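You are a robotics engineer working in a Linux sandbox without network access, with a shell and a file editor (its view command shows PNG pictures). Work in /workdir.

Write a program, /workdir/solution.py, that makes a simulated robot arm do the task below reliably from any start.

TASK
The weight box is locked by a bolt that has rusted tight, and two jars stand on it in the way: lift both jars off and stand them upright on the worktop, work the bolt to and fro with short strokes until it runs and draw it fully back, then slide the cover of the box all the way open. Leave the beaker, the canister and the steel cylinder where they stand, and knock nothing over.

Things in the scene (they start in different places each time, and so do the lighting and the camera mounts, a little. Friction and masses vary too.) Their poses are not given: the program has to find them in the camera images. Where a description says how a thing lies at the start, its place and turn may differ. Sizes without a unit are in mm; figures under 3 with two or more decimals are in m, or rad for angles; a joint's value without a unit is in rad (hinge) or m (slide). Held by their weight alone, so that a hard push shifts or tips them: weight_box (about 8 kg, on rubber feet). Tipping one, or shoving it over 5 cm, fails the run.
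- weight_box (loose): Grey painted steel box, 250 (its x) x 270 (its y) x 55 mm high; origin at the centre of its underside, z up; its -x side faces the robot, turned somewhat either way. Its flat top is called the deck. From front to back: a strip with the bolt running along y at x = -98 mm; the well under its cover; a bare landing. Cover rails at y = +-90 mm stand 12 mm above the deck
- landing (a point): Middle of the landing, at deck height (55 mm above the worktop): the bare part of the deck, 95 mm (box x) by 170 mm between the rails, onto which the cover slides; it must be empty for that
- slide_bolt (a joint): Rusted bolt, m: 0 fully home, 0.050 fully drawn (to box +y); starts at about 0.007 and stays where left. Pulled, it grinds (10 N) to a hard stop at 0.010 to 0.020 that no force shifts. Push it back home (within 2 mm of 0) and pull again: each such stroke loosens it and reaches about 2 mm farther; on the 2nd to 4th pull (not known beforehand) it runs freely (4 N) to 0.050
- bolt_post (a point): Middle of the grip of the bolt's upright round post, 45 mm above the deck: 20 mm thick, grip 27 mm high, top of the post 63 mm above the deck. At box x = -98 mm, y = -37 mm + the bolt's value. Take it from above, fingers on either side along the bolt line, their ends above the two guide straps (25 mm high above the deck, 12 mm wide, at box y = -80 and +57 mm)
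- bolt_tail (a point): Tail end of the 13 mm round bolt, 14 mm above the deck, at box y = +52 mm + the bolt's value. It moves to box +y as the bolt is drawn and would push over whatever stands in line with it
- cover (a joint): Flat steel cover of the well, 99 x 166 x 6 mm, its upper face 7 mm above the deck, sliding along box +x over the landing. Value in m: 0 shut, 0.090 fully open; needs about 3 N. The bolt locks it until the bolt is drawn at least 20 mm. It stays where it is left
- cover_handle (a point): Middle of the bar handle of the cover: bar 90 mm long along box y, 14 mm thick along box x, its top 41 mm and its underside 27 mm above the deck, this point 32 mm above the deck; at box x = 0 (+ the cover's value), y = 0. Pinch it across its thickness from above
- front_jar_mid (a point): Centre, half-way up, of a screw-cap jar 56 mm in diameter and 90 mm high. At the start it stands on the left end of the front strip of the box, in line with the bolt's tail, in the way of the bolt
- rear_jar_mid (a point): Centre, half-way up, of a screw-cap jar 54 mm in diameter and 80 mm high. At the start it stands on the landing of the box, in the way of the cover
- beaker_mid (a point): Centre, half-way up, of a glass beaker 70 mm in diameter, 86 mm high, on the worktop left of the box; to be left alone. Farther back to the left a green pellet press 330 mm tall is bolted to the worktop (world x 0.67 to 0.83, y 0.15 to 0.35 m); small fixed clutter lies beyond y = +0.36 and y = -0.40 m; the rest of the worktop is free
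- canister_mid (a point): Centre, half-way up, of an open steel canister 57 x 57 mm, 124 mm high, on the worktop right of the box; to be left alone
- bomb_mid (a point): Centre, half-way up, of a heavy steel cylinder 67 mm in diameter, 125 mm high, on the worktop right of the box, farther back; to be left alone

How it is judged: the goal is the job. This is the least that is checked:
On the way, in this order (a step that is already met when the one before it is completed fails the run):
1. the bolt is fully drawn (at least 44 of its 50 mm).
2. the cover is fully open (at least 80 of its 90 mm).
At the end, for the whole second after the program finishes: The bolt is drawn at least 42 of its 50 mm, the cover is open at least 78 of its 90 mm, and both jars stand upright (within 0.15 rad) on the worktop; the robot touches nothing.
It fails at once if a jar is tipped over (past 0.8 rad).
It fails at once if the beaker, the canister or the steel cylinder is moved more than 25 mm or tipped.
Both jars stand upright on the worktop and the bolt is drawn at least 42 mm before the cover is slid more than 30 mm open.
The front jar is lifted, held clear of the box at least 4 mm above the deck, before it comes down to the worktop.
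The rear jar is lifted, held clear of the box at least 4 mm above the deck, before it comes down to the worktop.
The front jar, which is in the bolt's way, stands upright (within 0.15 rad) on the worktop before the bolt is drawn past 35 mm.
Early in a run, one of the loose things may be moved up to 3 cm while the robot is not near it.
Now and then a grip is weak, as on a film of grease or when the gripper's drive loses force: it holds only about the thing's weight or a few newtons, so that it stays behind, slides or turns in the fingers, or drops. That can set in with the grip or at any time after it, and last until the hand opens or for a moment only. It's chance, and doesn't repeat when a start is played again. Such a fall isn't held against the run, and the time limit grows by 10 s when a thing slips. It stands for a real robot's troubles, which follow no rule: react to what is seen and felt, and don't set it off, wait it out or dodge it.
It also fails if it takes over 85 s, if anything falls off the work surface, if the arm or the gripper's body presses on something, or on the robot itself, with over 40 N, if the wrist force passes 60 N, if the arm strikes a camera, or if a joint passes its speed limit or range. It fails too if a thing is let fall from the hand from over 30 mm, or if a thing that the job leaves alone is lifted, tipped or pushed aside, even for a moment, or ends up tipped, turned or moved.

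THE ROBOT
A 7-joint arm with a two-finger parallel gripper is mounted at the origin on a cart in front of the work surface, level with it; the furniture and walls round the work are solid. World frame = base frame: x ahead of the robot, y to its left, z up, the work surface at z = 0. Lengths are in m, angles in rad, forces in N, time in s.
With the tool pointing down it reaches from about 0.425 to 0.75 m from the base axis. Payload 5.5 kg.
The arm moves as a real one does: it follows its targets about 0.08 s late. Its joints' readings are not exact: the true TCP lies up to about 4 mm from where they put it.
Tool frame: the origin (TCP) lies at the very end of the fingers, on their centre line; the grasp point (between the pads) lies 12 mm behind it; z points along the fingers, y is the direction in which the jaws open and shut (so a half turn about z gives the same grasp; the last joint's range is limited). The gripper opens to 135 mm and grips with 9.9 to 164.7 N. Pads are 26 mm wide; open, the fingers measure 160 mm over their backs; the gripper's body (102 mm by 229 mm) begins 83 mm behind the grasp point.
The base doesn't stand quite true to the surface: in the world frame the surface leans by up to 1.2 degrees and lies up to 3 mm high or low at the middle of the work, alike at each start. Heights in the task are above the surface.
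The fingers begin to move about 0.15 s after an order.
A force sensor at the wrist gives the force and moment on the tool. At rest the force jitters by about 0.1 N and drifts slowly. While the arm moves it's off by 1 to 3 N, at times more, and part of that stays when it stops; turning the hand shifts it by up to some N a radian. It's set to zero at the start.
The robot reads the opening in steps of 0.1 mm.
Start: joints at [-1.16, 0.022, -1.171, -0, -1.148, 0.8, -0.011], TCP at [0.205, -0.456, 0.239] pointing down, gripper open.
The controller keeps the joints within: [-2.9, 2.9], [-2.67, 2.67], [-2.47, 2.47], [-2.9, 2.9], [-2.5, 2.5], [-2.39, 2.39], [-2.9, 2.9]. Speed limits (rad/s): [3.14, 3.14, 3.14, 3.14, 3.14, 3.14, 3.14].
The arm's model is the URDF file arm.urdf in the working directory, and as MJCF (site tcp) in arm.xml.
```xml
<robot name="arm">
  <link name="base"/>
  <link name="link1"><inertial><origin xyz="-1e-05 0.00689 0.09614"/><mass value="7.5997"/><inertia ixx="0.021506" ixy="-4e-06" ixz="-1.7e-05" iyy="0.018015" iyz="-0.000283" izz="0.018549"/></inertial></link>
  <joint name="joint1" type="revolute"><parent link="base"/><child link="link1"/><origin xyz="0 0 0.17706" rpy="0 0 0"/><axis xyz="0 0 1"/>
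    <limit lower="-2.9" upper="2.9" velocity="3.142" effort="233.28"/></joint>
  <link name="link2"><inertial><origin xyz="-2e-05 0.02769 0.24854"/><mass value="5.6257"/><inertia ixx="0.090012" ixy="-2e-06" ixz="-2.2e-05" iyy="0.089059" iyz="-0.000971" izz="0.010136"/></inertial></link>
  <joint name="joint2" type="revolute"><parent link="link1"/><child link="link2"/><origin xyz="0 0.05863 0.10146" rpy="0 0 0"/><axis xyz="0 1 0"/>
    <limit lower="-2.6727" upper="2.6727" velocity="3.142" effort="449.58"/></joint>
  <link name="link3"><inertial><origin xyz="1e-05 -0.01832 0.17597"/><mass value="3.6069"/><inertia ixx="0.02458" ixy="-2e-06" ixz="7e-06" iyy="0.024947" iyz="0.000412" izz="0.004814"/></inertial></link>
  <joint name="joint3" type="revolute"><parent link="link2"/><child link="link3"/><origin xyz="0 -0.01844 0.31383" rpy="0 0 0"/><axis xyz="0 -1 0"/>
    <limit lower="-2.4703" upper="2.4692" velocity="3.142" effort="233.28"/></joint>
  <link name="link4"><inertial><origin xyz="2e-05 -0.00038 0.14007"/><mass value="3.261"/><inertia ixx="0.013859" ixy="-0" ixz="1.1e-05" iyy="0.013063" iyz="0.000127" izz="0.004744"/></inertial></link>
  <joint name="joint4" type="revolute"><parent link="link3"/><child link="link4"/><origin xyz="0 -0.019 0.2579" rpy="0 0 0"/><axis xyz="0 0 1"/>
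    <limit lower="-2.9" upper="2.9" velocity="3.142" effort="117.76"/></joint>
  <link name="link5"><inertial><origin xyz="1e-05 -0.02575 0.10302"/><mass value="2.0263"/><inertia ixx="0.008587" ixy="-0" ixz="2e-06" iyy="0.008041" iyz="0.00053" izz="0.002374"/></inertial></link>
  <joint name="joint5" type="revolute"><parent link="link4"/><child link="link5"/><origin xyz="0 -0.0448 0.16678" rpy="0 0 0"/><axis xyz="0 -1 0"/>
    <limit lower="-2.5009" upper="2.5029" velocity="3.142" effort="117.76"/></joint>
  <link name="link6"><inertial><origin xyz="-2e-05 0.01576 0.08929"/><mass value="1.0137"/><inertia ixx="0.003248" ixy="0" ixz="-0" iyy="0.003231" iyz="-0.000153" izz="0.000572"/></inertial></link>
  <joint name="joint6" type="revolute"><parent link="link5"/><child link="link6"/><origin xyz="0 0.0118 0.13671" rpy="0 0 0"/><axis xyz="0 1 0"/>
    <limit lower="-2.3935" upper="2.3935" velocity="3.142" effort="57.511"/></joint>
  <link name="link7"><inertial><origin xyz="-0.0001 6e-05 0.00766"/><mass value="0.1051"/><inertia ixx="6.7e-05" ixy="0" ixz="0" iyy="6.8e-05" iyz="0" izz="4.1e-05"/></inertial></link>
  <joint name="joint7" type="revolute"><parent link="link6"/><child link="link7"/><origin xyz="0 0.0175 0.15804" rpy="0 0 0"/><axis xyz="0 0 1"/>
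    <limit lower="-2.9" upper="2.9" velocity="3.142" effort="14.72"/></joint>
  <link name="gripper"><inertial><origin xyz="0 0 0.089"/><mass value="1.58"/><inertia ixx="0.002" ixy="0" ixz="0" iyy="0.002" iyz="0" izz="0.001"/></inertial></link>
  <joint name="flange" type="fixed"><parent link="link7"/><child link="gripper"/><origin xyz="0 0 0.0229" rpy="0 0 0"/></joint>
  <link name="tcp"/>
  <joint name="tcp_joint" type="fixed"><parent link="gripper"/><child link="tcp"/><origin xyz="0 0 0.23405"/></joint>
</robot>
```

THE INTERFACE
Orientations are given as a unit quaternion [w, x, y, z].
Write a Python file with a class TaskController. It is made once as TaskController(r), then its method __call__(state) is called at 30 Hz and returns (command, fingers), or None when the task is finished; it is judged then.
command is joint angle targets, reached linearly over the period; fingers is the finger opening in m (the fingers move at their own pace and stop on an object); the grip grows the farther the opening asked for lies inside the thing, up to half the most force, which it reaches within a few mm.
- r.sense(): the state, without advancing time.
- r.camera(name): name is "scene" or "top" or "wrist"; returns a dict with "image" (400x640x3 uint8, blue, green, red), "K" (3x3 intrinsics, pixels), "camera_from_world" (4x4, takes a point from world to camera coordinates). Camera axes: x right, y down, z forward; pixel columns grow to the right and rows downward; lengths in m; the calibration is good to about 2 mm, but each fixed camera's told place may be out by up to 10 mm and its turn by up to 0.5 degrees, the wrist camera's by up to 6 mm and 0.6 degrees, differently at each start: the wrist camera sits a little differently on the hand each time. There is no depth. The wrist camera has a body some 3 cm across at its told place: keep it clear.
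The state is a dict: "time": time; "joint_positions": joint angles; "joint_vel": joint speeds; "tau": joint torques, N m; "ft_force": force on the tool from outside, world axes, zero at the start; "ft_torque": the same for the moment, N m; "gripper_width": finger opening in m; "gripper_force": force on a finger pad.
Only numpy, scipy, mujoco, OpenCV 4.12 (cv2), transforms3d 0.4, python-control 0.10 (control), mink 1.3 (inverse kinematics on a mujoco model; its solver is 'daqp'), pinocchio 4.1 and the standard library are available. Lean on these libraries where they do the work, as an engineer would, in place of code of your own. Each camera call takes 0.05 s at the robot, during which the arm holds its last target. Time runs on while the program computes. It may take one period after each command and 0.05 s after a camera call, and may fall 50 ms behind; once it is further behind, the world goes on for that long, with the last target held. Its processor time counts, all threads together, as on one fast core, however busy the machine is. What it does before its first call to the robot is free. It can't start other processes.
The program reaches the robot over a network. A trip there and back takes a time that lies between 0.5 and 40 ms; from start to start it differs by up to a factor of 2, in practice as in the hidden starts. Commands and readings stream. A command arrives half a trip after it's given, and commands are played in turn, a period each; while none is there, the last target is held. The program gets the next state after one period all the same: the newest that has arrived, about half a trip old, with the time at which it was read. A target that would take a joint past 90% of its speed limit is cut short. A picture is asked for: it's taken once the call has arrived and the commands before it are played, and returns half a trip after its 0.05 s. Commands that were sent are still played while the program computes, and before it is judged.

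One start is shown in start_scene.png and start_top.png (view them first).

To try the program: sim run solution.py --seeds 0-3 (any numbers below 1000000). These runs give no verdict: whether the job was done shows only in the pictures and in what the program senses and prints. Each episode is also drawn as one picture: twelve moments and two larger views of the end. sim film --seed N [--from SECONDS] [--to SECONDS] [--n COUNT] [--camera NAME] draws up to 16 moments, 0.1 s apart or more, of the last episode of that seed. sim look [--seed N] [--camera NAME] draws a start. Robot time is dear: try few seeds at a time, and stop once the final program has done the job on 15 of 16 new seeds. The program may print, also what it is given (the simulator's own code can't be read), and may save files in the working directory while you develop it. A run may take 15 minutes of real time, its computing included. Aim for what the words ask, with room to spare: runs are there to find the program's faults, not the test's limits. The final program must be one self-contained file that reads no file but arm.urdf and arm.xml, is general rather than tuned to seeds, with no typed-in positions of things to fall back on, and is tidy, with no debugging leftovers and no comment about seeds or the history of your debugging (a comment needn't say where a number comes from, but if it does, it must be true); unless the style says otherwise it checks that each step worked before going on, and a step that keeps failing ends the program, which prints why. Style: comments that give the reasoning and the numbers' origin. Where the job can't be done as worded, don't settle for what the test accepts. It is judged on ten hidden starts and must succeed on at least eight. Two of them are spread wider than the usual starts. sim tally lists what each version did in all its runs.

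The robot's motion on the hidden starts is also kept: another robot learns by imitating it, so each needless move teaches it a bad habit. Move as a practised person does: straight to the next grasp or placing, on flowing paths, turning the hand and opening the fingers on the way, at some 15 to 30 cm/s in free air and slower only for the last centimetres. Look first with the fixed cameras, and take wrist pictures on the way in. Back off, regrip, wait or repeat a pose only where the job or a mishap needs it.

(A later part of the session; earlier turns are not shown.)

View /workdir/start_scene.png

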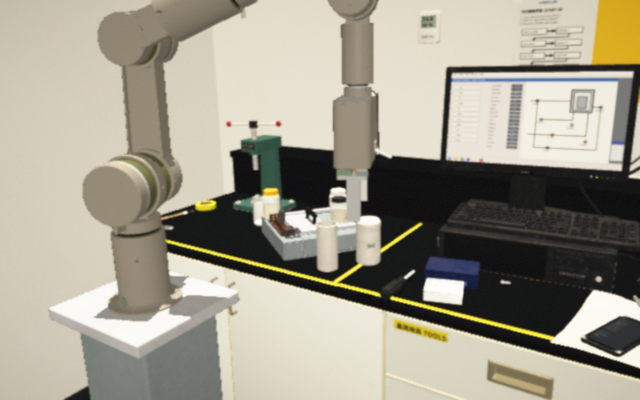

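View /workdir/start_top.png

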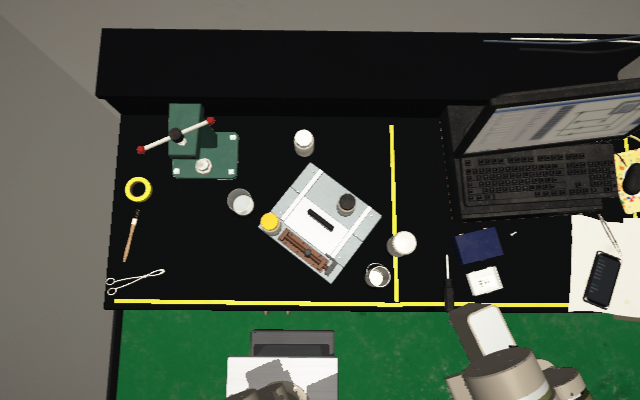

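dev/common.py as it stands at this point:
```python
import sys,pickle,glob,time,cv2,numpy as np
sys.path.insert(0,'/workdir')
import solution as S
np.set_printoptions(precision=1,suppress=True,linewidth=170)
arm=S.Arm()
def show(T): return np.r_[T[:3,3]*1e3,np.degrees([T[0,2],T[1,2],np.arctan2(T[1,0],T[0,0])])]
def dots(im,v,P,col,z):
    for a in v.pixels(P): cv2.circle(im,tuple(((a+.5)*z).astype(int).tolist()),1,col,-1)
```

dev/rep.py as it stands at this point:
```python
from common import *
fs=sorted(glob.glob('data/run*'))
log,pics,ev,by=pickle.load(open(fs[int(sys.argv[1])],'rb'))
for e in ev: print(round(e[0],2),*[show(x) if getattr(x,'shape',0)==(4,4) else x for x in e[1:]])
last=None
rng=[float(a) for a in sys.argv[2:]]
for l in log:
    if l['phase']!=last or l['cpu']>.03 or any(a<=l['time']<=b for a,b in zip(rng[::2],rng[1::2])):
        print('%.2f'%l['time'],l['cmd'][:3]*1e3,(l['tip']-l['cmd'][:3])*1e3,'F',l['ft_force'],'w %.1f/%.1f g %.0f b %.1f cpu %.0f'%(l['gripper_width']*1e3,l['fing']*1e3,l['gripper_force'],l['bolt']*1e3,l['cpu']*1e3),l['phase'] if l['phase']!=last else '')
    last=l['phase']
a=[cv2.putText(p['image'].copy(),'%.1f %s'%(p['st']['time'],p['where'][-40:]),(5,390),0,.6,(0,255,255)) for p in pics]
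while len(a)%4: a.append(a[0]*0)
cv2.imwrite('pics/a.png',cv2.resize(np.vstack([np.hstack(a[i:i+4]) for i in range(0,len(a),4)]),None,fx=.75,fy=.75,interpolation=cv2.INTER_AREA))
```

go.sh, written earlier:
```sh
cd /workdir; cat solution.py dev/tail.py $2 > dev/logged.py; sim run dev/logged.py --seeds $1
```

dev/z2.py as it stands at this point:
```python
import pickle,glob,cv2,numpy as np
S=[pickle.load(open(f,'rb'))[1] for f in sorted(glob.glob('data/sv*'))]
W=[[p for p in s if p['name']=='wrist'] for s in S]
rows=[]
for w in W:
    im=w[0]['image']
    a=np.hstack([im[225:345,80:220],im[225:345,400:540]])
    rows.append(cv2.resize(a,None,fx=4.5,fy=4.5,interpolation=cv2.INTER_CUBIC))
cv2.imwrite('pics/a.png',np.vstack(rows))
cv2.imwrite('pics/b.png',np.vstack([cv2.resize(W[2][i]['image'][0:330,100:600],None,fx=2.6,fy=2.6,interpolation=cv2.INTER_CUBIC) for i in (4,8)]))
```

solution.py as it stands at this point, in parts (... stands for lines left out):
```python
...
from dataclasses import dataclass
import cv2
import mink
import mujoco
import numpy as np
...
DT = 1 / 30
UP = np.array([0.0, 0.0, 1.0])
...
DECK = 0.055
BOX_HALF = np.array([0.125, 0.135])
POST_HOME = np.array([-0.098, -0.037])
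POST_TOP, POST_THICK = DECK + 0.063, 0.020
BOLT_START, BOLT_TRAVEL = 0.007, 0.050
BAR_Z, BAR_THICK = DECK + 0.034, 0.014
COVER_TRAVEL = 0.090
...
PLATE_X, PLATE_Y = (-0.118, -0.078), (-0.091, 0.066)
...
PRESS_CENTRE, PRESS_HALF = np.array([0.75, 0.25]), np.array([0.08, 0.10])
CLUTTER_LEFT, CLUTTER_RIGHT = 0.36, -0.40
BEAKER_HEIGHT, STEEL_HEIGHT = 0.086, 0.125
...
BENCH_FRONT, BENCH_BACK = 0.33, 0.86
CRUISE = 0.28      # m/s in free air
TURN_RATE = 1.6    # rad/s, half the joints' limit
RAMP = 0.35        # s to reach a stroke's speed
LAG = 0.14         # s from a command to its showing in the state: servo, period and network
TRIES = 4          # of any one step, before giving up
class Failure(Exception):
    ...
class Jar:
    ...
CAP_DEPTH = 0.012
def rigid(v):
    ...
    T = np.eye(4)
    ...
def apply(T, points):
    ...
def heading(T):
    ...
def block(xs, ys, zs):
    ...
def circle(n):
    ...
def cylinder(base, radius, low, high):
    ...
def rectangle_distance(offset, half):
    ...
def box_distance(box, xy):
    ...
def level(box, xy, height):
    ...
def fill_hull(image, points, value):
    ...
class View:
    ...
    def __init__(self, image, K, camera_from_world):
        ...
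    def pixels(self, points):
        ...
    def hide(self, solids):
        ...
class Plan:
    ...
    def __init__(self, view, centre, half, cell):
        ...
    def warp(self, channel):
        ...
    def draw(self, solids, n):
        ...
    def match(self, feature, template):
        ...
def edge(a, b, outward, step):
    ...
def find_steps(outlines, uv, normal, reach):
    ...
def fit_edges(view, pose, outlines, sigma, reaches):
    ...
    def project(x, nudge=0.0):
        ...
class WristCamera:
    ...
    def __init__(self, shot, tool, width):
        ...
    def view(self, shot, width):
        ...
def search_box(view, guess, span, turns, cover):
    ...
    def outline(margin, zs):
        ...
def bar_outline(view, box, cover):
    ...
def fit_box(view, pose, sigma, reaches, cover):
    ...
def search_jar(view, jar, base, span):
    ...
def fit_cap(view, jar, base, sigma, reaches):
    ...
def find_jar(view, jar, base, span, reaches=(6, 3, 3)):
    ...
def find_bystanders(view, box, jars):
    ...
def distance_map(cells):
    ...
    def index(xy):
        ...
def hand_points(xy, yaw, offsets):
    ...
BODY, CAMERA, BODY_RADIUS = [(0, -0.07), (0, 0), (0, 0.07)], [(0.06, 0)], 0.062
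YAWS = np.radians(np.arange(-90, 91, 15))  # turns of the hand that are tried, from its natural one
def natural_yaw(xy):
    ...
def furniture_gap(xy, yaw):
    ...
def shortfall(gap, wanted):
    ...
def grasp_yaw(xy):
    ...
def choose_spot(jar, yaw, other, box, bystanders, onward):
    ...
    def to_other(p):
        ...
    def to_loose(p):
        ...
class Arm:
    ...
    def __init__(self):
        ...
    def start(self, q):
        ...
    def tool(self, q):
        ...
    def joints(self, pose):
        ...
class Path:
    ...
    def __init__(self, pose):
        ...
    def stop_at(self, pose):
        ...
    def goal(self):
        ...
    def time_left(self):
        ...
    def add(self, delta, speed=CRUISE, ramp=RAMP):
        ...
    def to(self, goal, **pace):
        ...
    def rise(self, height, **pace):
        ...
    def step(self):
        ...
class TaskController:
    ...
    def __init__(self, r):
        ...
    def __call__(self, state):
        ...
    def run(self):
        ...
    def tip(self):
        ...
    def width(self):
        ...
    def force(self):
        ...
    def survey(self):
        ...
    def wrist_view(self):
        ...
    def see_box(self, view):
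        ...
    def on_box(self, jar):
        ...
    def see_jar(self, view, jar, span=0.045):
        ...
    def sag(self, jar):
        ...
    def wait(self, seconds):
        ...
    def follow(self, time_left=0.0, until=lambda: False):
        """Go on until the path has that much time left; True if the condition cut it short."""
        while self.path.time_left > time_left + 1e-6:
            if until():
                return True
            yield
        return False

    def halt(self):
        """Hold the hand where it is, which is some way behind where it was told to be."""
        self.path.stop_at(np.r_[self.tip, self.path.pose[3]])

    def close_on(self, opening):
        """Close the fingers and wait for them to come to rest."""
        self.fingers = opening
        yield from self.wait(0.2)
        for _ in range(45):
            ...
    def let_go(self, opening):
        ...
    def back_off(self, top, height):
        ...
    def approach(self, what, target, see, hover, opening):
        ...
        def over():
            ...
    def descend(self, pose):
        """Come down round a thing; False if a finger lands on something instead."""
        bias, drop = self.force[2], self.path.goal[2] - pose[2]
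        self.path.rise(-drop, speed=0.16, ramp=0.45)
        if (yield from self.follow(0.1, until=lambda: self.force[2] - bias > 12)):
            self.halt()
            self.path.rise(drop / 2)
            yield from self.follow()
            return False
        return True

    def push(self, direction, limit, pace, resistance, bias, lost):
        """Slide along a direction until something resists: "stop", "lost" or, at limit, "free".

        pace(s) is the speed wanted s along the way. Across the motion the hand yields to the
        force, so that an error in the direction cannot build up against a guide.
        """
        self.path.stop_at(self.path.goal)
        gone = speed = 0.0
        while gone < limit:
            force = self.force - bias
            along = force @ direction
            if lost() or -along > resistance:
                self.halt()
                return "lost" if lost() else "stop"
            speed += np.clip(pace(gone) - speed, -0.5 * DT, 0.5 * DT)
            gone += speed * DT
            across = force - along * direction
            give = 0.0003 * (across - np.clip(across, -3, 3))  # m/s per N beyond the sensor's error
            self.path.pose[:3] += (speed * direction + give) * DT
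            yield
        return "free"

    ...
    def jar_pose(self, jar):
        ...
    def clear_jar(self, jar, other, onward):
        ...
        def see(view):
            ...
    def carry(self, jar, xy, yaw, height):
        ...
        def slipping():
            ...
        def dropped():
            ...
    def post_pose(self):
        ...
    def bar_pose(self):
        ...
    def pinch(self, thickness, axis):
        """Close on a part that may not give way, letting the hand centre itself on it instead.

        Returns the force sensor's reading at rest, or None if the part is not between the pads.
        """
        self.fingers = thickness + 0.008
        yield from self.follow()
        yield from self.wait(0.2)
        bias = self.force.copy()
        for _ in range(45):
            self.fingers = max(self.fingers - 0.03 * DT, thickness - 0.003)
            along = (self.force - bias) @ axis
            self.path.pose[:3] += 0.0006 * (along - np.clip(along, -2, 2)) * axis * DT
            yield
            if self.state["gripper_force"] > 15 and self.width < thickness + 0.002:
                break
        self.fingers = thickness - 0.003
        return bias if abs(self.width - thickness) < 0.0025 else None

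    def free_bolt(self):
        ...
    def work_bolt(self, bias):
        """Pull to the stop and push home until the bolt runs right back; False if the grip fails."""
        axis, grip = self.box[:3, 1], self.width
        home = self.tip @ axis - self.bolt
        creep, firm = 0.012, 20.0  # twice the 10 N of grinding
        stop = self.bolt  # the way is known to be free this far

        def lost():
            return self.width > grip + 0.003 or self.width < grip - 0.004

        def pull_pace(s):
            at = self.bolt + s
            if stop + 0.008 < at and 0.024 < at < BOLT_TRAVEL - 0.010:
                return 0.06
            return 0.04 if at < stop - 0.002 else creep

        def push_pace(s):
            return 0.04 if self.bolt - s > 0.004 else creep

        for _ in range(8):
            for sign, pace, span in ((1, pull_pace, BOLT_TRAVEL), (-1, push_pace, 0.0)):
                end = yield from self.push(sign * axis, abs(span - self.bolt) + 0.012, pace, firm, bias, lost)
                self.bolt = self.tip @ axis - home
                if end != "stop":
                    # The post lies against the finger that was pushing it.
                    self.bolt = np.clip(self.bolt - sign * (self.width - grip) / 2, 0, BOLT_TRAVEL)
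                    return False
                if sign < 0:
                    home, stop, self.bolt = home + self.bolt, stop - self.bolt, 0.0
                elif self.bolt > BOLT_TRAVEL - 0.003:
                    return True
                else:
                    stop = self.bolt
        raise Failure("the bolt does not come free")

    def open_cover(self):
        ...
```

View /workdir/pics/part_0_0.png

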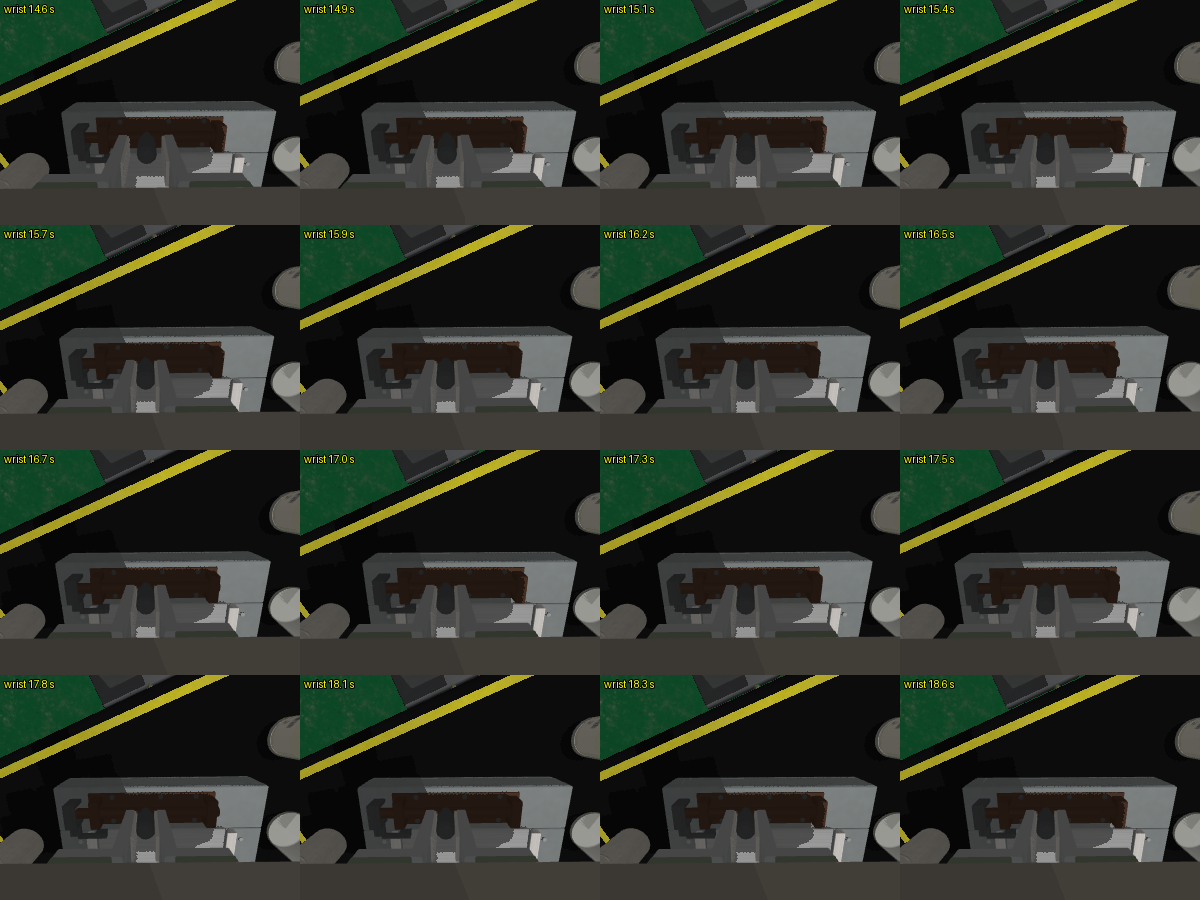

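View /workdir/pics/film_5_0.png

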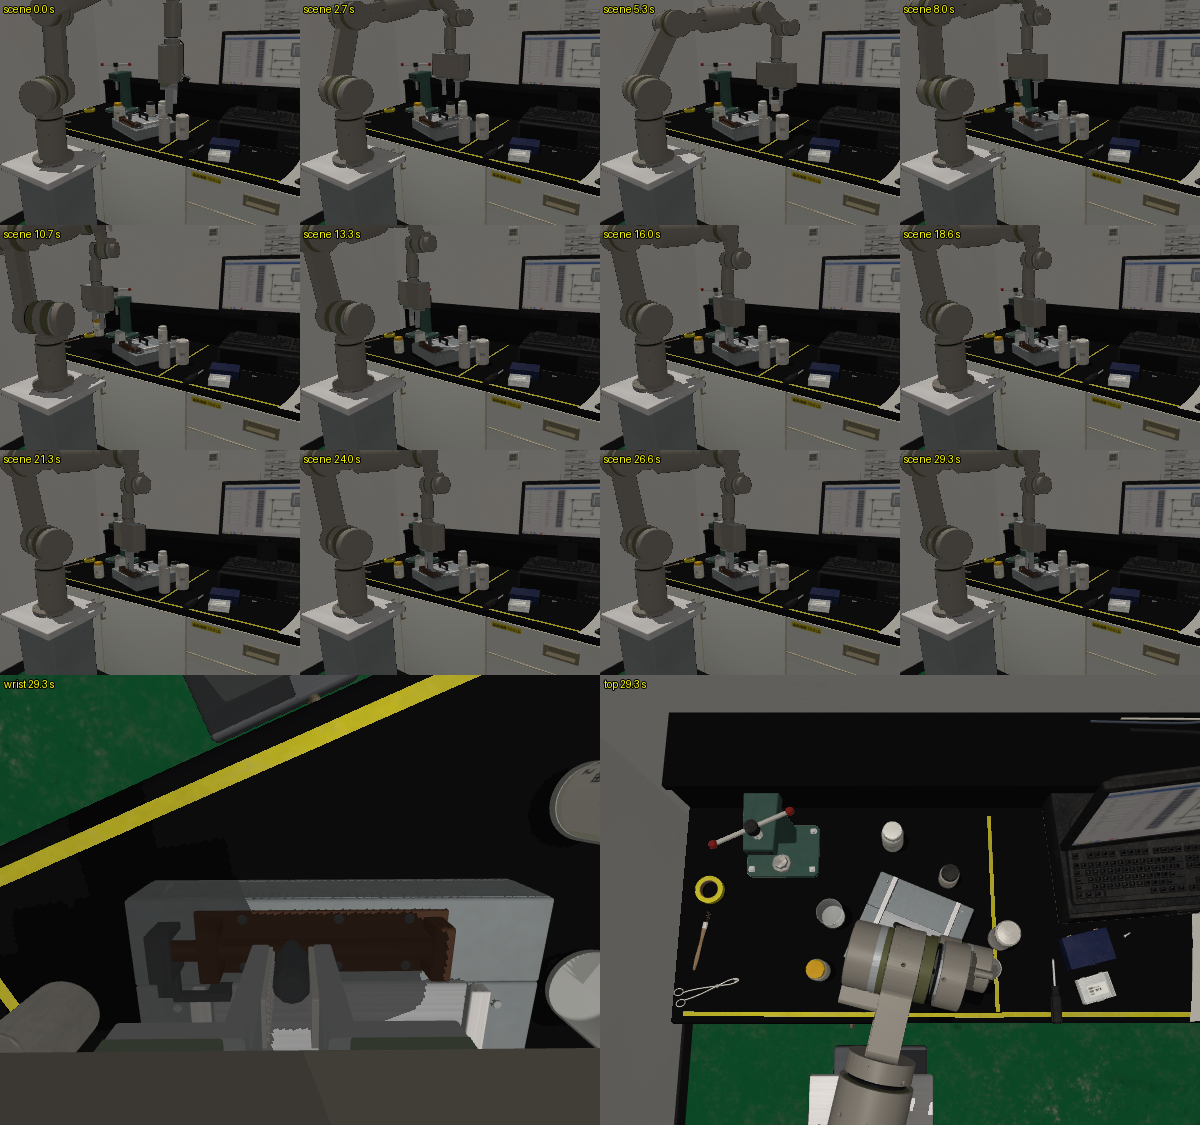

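```bash
cd /workdir; python - <<'E'
s=open('solution.py').read()
s=s.replace("thickness - 0.003","thickness - 0.0006").replace('["gripper_force"] > 15','["gripper_force"] > 8').replace("0.012, 20.0","0.012, 34.0").replace("for _ in range(8):","for _ in range(5):")
open('solution.py','w').write(s)
E
cat > dev/plot.py <<'E'
from common import *
log,pics,ev,by=pickle.load(open(sorted(glob.glob('data/run*'))[int(sys.argv[1])],'rb'))
L=[l for l in log if 'work_bolt' in l['phase']]
B=[e for e in ev if e[1]=='box' and e[0]<L[0]['time']][-1][3]
im=np.full((900,1400,3),255,np.uint8)
Bi=np.linalg.inv(B)
P=np.array([S.apply(Bi,l['tip']) for l in L]);F=np.array([l['ft_force']@B[:3,:3] for l in L])
for x in range(-2,54,2): cv2.line(im,(100+x*24,0),(100+x*24,900),(220,220,220));cv2.putText(im,str(x),(100+x*24,890),0,.6,0)
for y in range(-40,41,10): cv2.line(im,(0,450-y*10),(1400,450-y*10),(220,220,220));cv2.putText(im,str(y),(0,450-y*10),0,.6,0)
for k,c in ((1,(0,0,255)),(2,(255,150,0)),(0,(0,180,0))):
    cv2.polylines(im,[np.c_[100+(P[:,1]+.037)*2.4e4,450-F[:,k]*10].astype(np.int32)],False,c)
cv2.imwrite('pics/b.png',im)
E
bash dev/go.sh 0-0; python dev/rep.py -1 | tail -18; python dev/plot.py -1
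```

View /workdir/pics/b.png

```text
seed 0: ran (27.37 s)
  peaks (forces smoothed over 0.04 s; joint_speed as a share of its limit): {'wrist_N': 41.78, 'joint_speed': 0.36}
  printed:
    stopped at 26.0 s: the bolt does not come free
seed 0 drawn, picture: /workdir/pics/film_6_0.png
1 run
5.67 [ 670.  -205.    37.6] [ 2.7 -0.2 16.2] F [-0.7 -0.4 -2.2] w 52.3/22.6 g 82 b 7.0 cpu 0 clear_jar/carry/carry/push
6.14 [ 670.4 -205.    32.3] [0. 0. 0.] F [-3.4  1.6 22.8] w 52.3/86.0 g 82 b 7.0 cpu 1 clear_jar/let_go
6.41 [ 670.4 -205.    32.5] [ 0.1 -0.  -0.5] F [-1.4 -0.2 -0.4] w 63.3/86.0 g 0 b 7.0 cpu 18 clear_jar/back_off/follow
6.82 [ 670.4 -204.9   92. ] [ -5.7   1.7 -46.5] F [-1.5 -0.7 -2.7] w 86.0/88.0 g 0 b 7.0 cpu 0 clear_jar/approach/follow
8.05 [468.9  28.7 170. ] [ 20.9 -27.7  -2. ] F [-1.9  0.2 -0.8] w 87.9/88.0 g 0 b 7.0 cpu 28 clear_jar/descend/follow
8.97 [463.5  37.5  90. ] [ 1.2 -0.2  7.8] F [-1.7 -1.4 -0.4] w 87.9/23.4 g 0 b 7.0 cpu 0 clear_jar/close_on/wait
9.17 [463.5  37.5  89.8] [ 0.5 -0.3  1.1] F [-1.3 -0.5 -0. ] w 86.6/23.4 g 0 b 7.0 cpu 0 clear_jar/close_on
9.40 [463.5  37.5  89.9] [0.2 0.2 0.3] F [-1.6 -0.2  4.8] w 53.6/23.4 g 82 b 7.0 cpu 20 clear_jar/carry/carry/follow
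11.32 [415.  140.   40.4] [ 0.4  0.3 15.6] F [-1.6 -1.  -3.5] w 53.6/23.4 g 82 b 7.0 cpu 0 clear_jar/carry/carry/push
11.92 [414.9 140.1  32.8] [0. 0. 0.] F [-3.9  0.4 22.7] w 53.6/88.0 g 82 b 7.0 cpu 0 clear_jar/let_go
12.18 [414.9 140.1  32.9] [-0.1 -0.  -0.4] F [-1.8 -0.2 -1. ] w 64.7/88.0 g 0 b 7.0 cpu 18 clear_jar/back_off/follow
12.59 [414.9 140.   92.2] [  0.4   0.2 -42.1] F [-1.2  0.5 -1.8] w 87.9/46.0 g 0 b 7.0 cpu 0 free_bolt/approach/follow
13.53 [411.  -78.  150.8] [ 2.1 34.   3.7] F [-1.3  0.4 -0.6] w 46.0/46.0 g 0 b 7.0 cpu 28 free_bolt/descend/follow
14.34 [410.1 -87.3  83.7] [ 2.2 -0.2  5.3] F [-0.9 -0.1 -1. ] w 46.0/28.0 g 0 b 7.0 cpu 0 free_bolt/pinch/follow
14.44 [410.1 -87.3  83.5] [ 1.2 -0.   0.9] F [-1.  -0.  -1.2] w 46.0/28.0 g 0 b 7.0 cpu 0 free_bolt/pinch/wait
14.64 [410.1 -87.3  83.5] [ 0.6 -0.   0.2] F [-1.  -0.3 -0.1] w 31.5/27.0 g 0 b 7.0 cpu 1 free_bolt/pinch
15.21 [410.3 -86.8  83.5] [ 0.  -0.5  0.2] F [0.4 3.4 0.2] w 19.7/19.4 g 8 b 7.0 cpu 0 free_bolt/work_bolt/push
26.04 [408.1 -87.4  70.9] [0. 0. 0.] F [12.5 31.1  3. ] w 19.6/19.4 g 22 b 0.0 cpu 0
```

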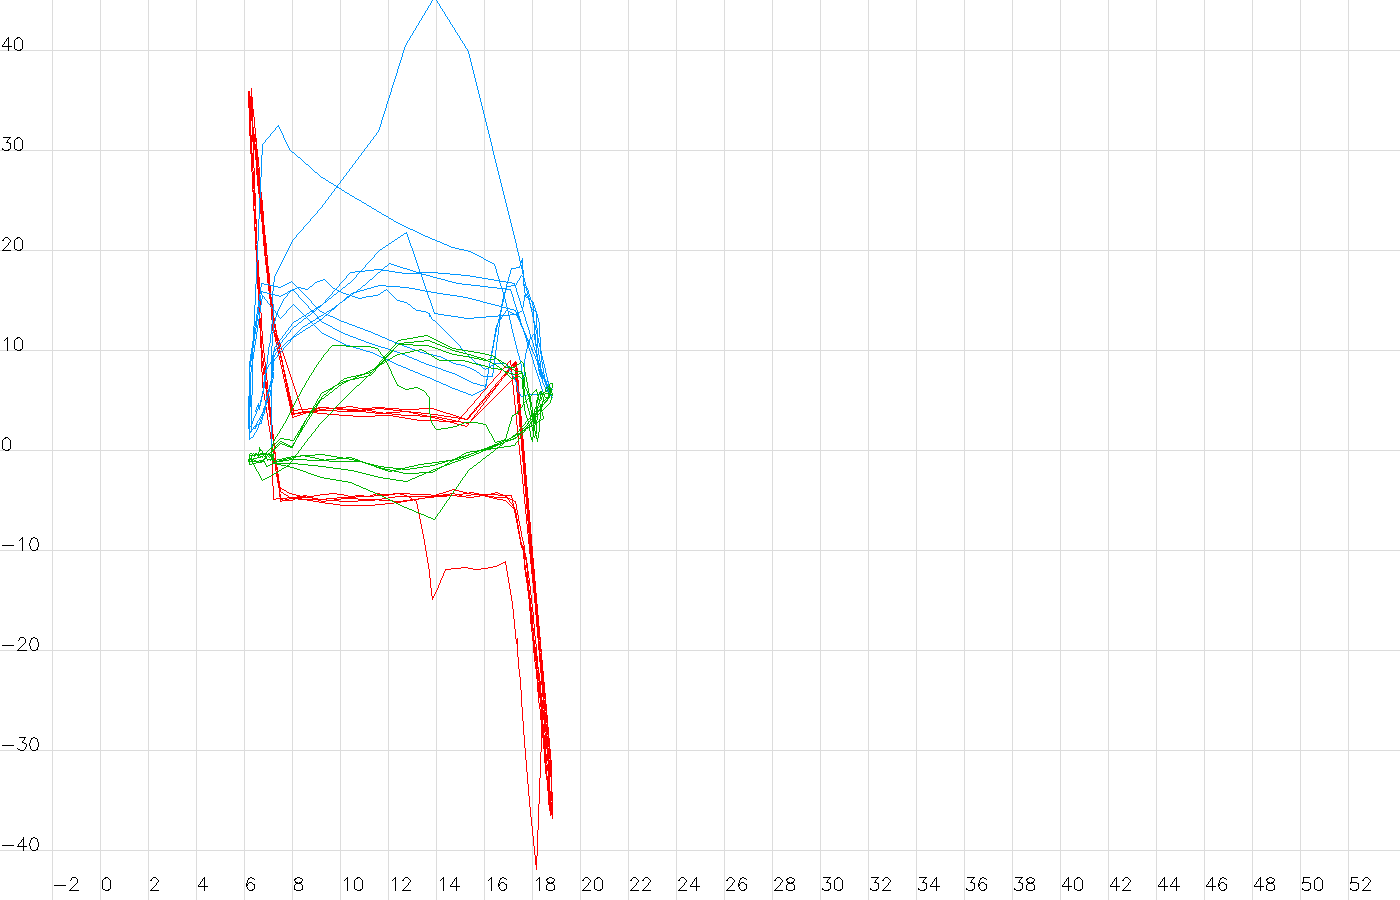

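```bash
cd /workdir; cat > dev/t4.py <<'E'
from common import *
out=[]
def rect(v,im,b,z):
    xs=-.05-np.arange(180)*.0005;ys=.15-np.arange(600)*.0005
    G=np.stack(np.broadcast_arrays(xs[:,None],ys[None],z),-1)
    o=cv2.remap(im,v.pixels(S.apply(b,G)).astype(np.float32),None,cv2.INTER_CUBIC)
    o=cv2.resize(o,None,fx=1.5,fy=1.5);o=(255*(o/255)**.7).astype(np.uint8)
    for y in (-.037,-.030,-.023): cv2.line(o,(int((.15-y)*3000),0),(int((.15-y)*3000),125),(0,255,0))
    return o
class R:
    def __init__(s,p): s.p=p
    def camera(s,n): return [p for p in s.p if p['name']==n][0]
for f in sorted(glob.glob('data/sv*'))+sorted(glob.glob('data/run*'))[-1:]:
    s=pickle.load(open(f,'rb'))[1]
    c=S.TaskController(R(s));c(R(s).camera('wrist')['st']);row=[]
    w=[p for p in s if p['name']=='wrist']
    for p in ([w[3],w[6]] if 'sv' in f else [w[1],w[6],w[9],w[10]]):
        v,tool=c.camera.view(p,p['st']['gripper_width']);c.see_box(v);out.append(rect(v,p['image'],c.box,S.POST_TOP))
cv2.imwrite('pics/b.png',np.vstack([np.hstack(out[i:i+2]) for i in range(0,10,2)]))
E
python dev/t4.py
```

View /workdir/pics/b.png

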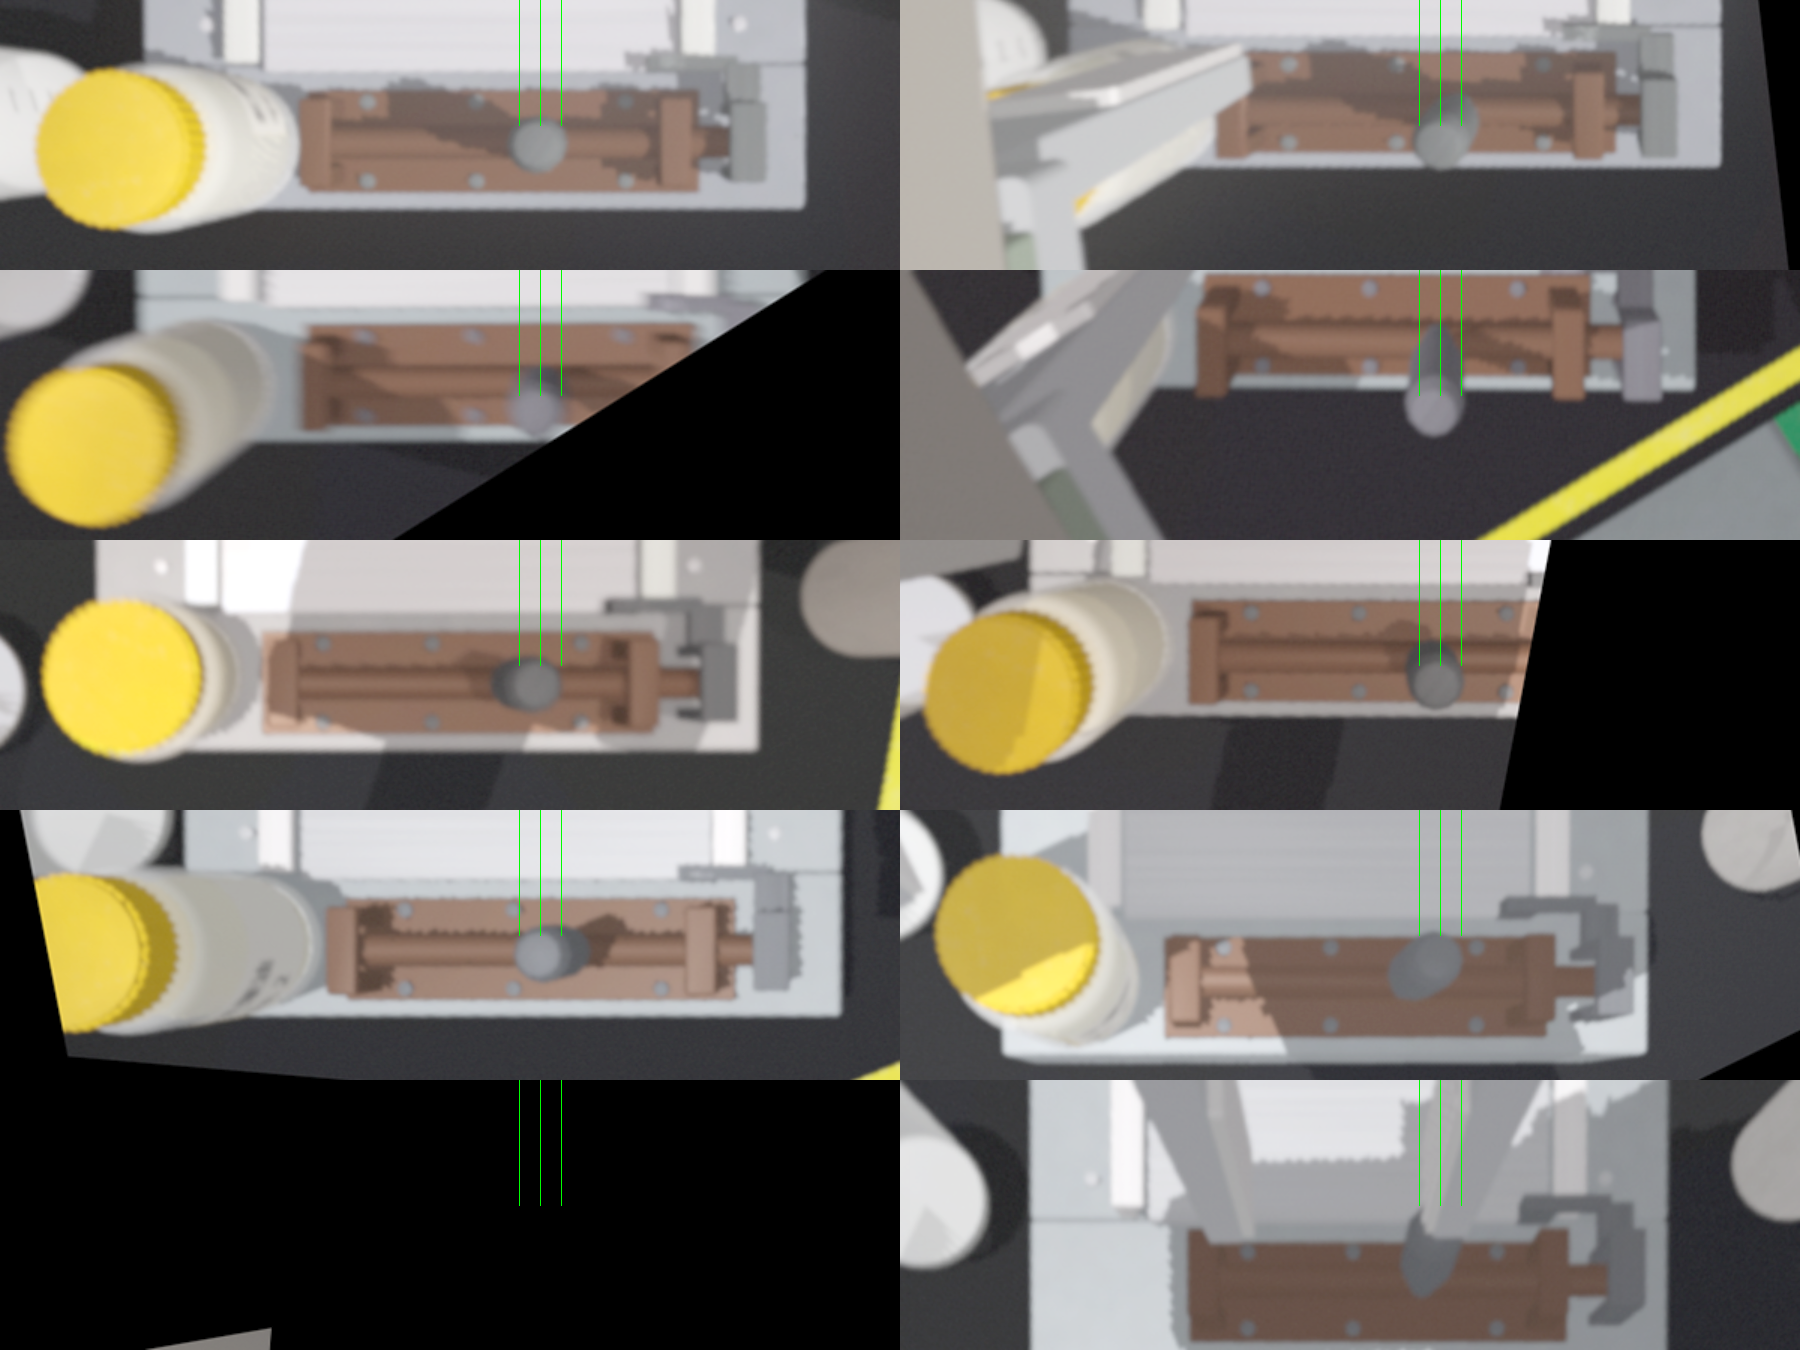

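```bash
cd /workdir; python - <<'E'
s=open('solution.py').read()
s=s.replace('''    def halt(self):
        """Hold the hand where it is, which is some way behind where it was told to be."""
        self.path.stop_at(np.r_[self.tip, self.path.pose[3]])
''','''    def halt(self, direction):
        """Stop pressing on: along the direction, hold the hand where it is, not where it was sent."""
        self.path.stop_at(self.path.pose)
        self.path.pose[:3] -= ((self.path.pose[:3] - self.tip) @ direction) * direction
''').replace('''            self.halt()
            self.path.rise''','''            self.halt(UP)
            self.path.rise''').replace("self.halt()","self.halt(direction)").replace("0.012, 34.0","0.012, 22.0")
open('solution.py','w').write(s)
E
cat > dev/x1.py <<'E'
class TaskController(TaskController):
    def work_bolt(s,bias):
        ax=s.box[:3,1]
        for k in range(2):
            for sg in (1,-1):
                yield from s.push(sg*ax,.03,lambda x:.015,20.,bias,lambda:False)
                for i in range(60):
                    f=-(s.force-bias)@(sg*ax)
                    s.path.pose[:3]+=sg*ax*np.clip((30-f)*.001,-.015,.015)*DT
                    yield
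                s.wrist_view()
        raise Failure('probe')
E
bash dev/go.sh 1-1 dev/x1.py; python dev/rep.py -1 | tail -12; python dev/plot.py -1
```

View /workdir/pics/b.png

View /workdir/pics/a.png

```text
seed 1: ran (32.24 s)
  peaks (forces smoothed over 0.04 s; joint_speed as a share of its limit): {'wrist_N': 33.31, 'joint_speed': 0.19}
  printed:
    stopped at 30.9 s: probe
seed 1 drawn, picture: /workdir/pics/film_7_1.png
1 run
15.39 [ 449.7 -176.9   85. ] [0.9 0.1 7.4] F [ 0.7  0.9 -0.7] w 46.0/28.0 g 0 b 7.0 cpu 1 free_bolt/pinch/follow
15.49 [ 449.7 -176.9   84.8] [0.6 0.1 2.5] F [ 0.3  0.9 -0.5] w 46.0/28.0 g 0 b 7.0 cpu 0 free_bolt/pinch/wait
15.69 [ 449.7 -176.9   84.8] [0.2 0.  0.7] F [ 0.3  1.1 -0.2] w 31.0/27.0 g 0 b 7.0 cpu 2 free_bolt/pinch
16.26 [ 449.6 -176.2   84.8] [ 0.1 -0.6  0. ] F [-0.4  5.   1.9] w 19.7/19.4 g 9 b 7.0 cpu 2 free_bolt/work_bolt/push
17.39 [ 447.9 -167.5   87. ] [-0.  -0.3 -3.3] F [  4.3 -19.8   0.7] w 19.7/19.4 g 11 b 7.0 cpu 1 free_bolt/work_bolt
19.39 [ 444.9 -153.3   86.8] [ 1.5 -8.3 -3.2] F [  4.6 -25.7  -1.3] w 19.7/19.4 g 13 b 7.0 cpu 9 free_bolt/work_bolt/push
21.27 [ 451.3 -174.5   87.8] [-2.7 -0.3 -4.2] F [ 5.4 23.6  7. ] w 19.7/19.4 g 12 b 7.0 cpu 0 free_bolt/work_bolt
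23.27 [ 452.7 -181.1   88. ] [-4.1  5.8 -4.5] F [ 4.5 32.7 10.2] w 19.8/19.4 g 15 b 7.0 cpu 9 free_bolt/work_bolt/push
25.10 [ 448.5 -160.8   86.6] [-1.6 -0.7 -0.9] F [ -3.4 -20.4  -8.5] w 19.7/19.4 g 11 b 7.0 cpu 0 free_bolt/work_bolt
27.10 [ 445.  -144.    86.3] [ 0.8 -6.5 -0.7] F [  1.4 -21.  -12.7] w 19.7/19.4 g 11 b 7.0 cpu 8 free_bolt/work_bolt/push
28.87 [ 449.2 -163.1   86. ] [-1.6 -0.  -0.7] F [-1.7 22.5  7.4] w 19.7/19.4 g 12 b 7.0 cpu 2 free_bolt/work_bolt
30.87 [ 450.8 -170.7   86.1] [-3.2  7.2 -0.9] F [-2.1 31.3  9.6] w 19.8/19.4 g 15 b 7.0 cpu 11
```

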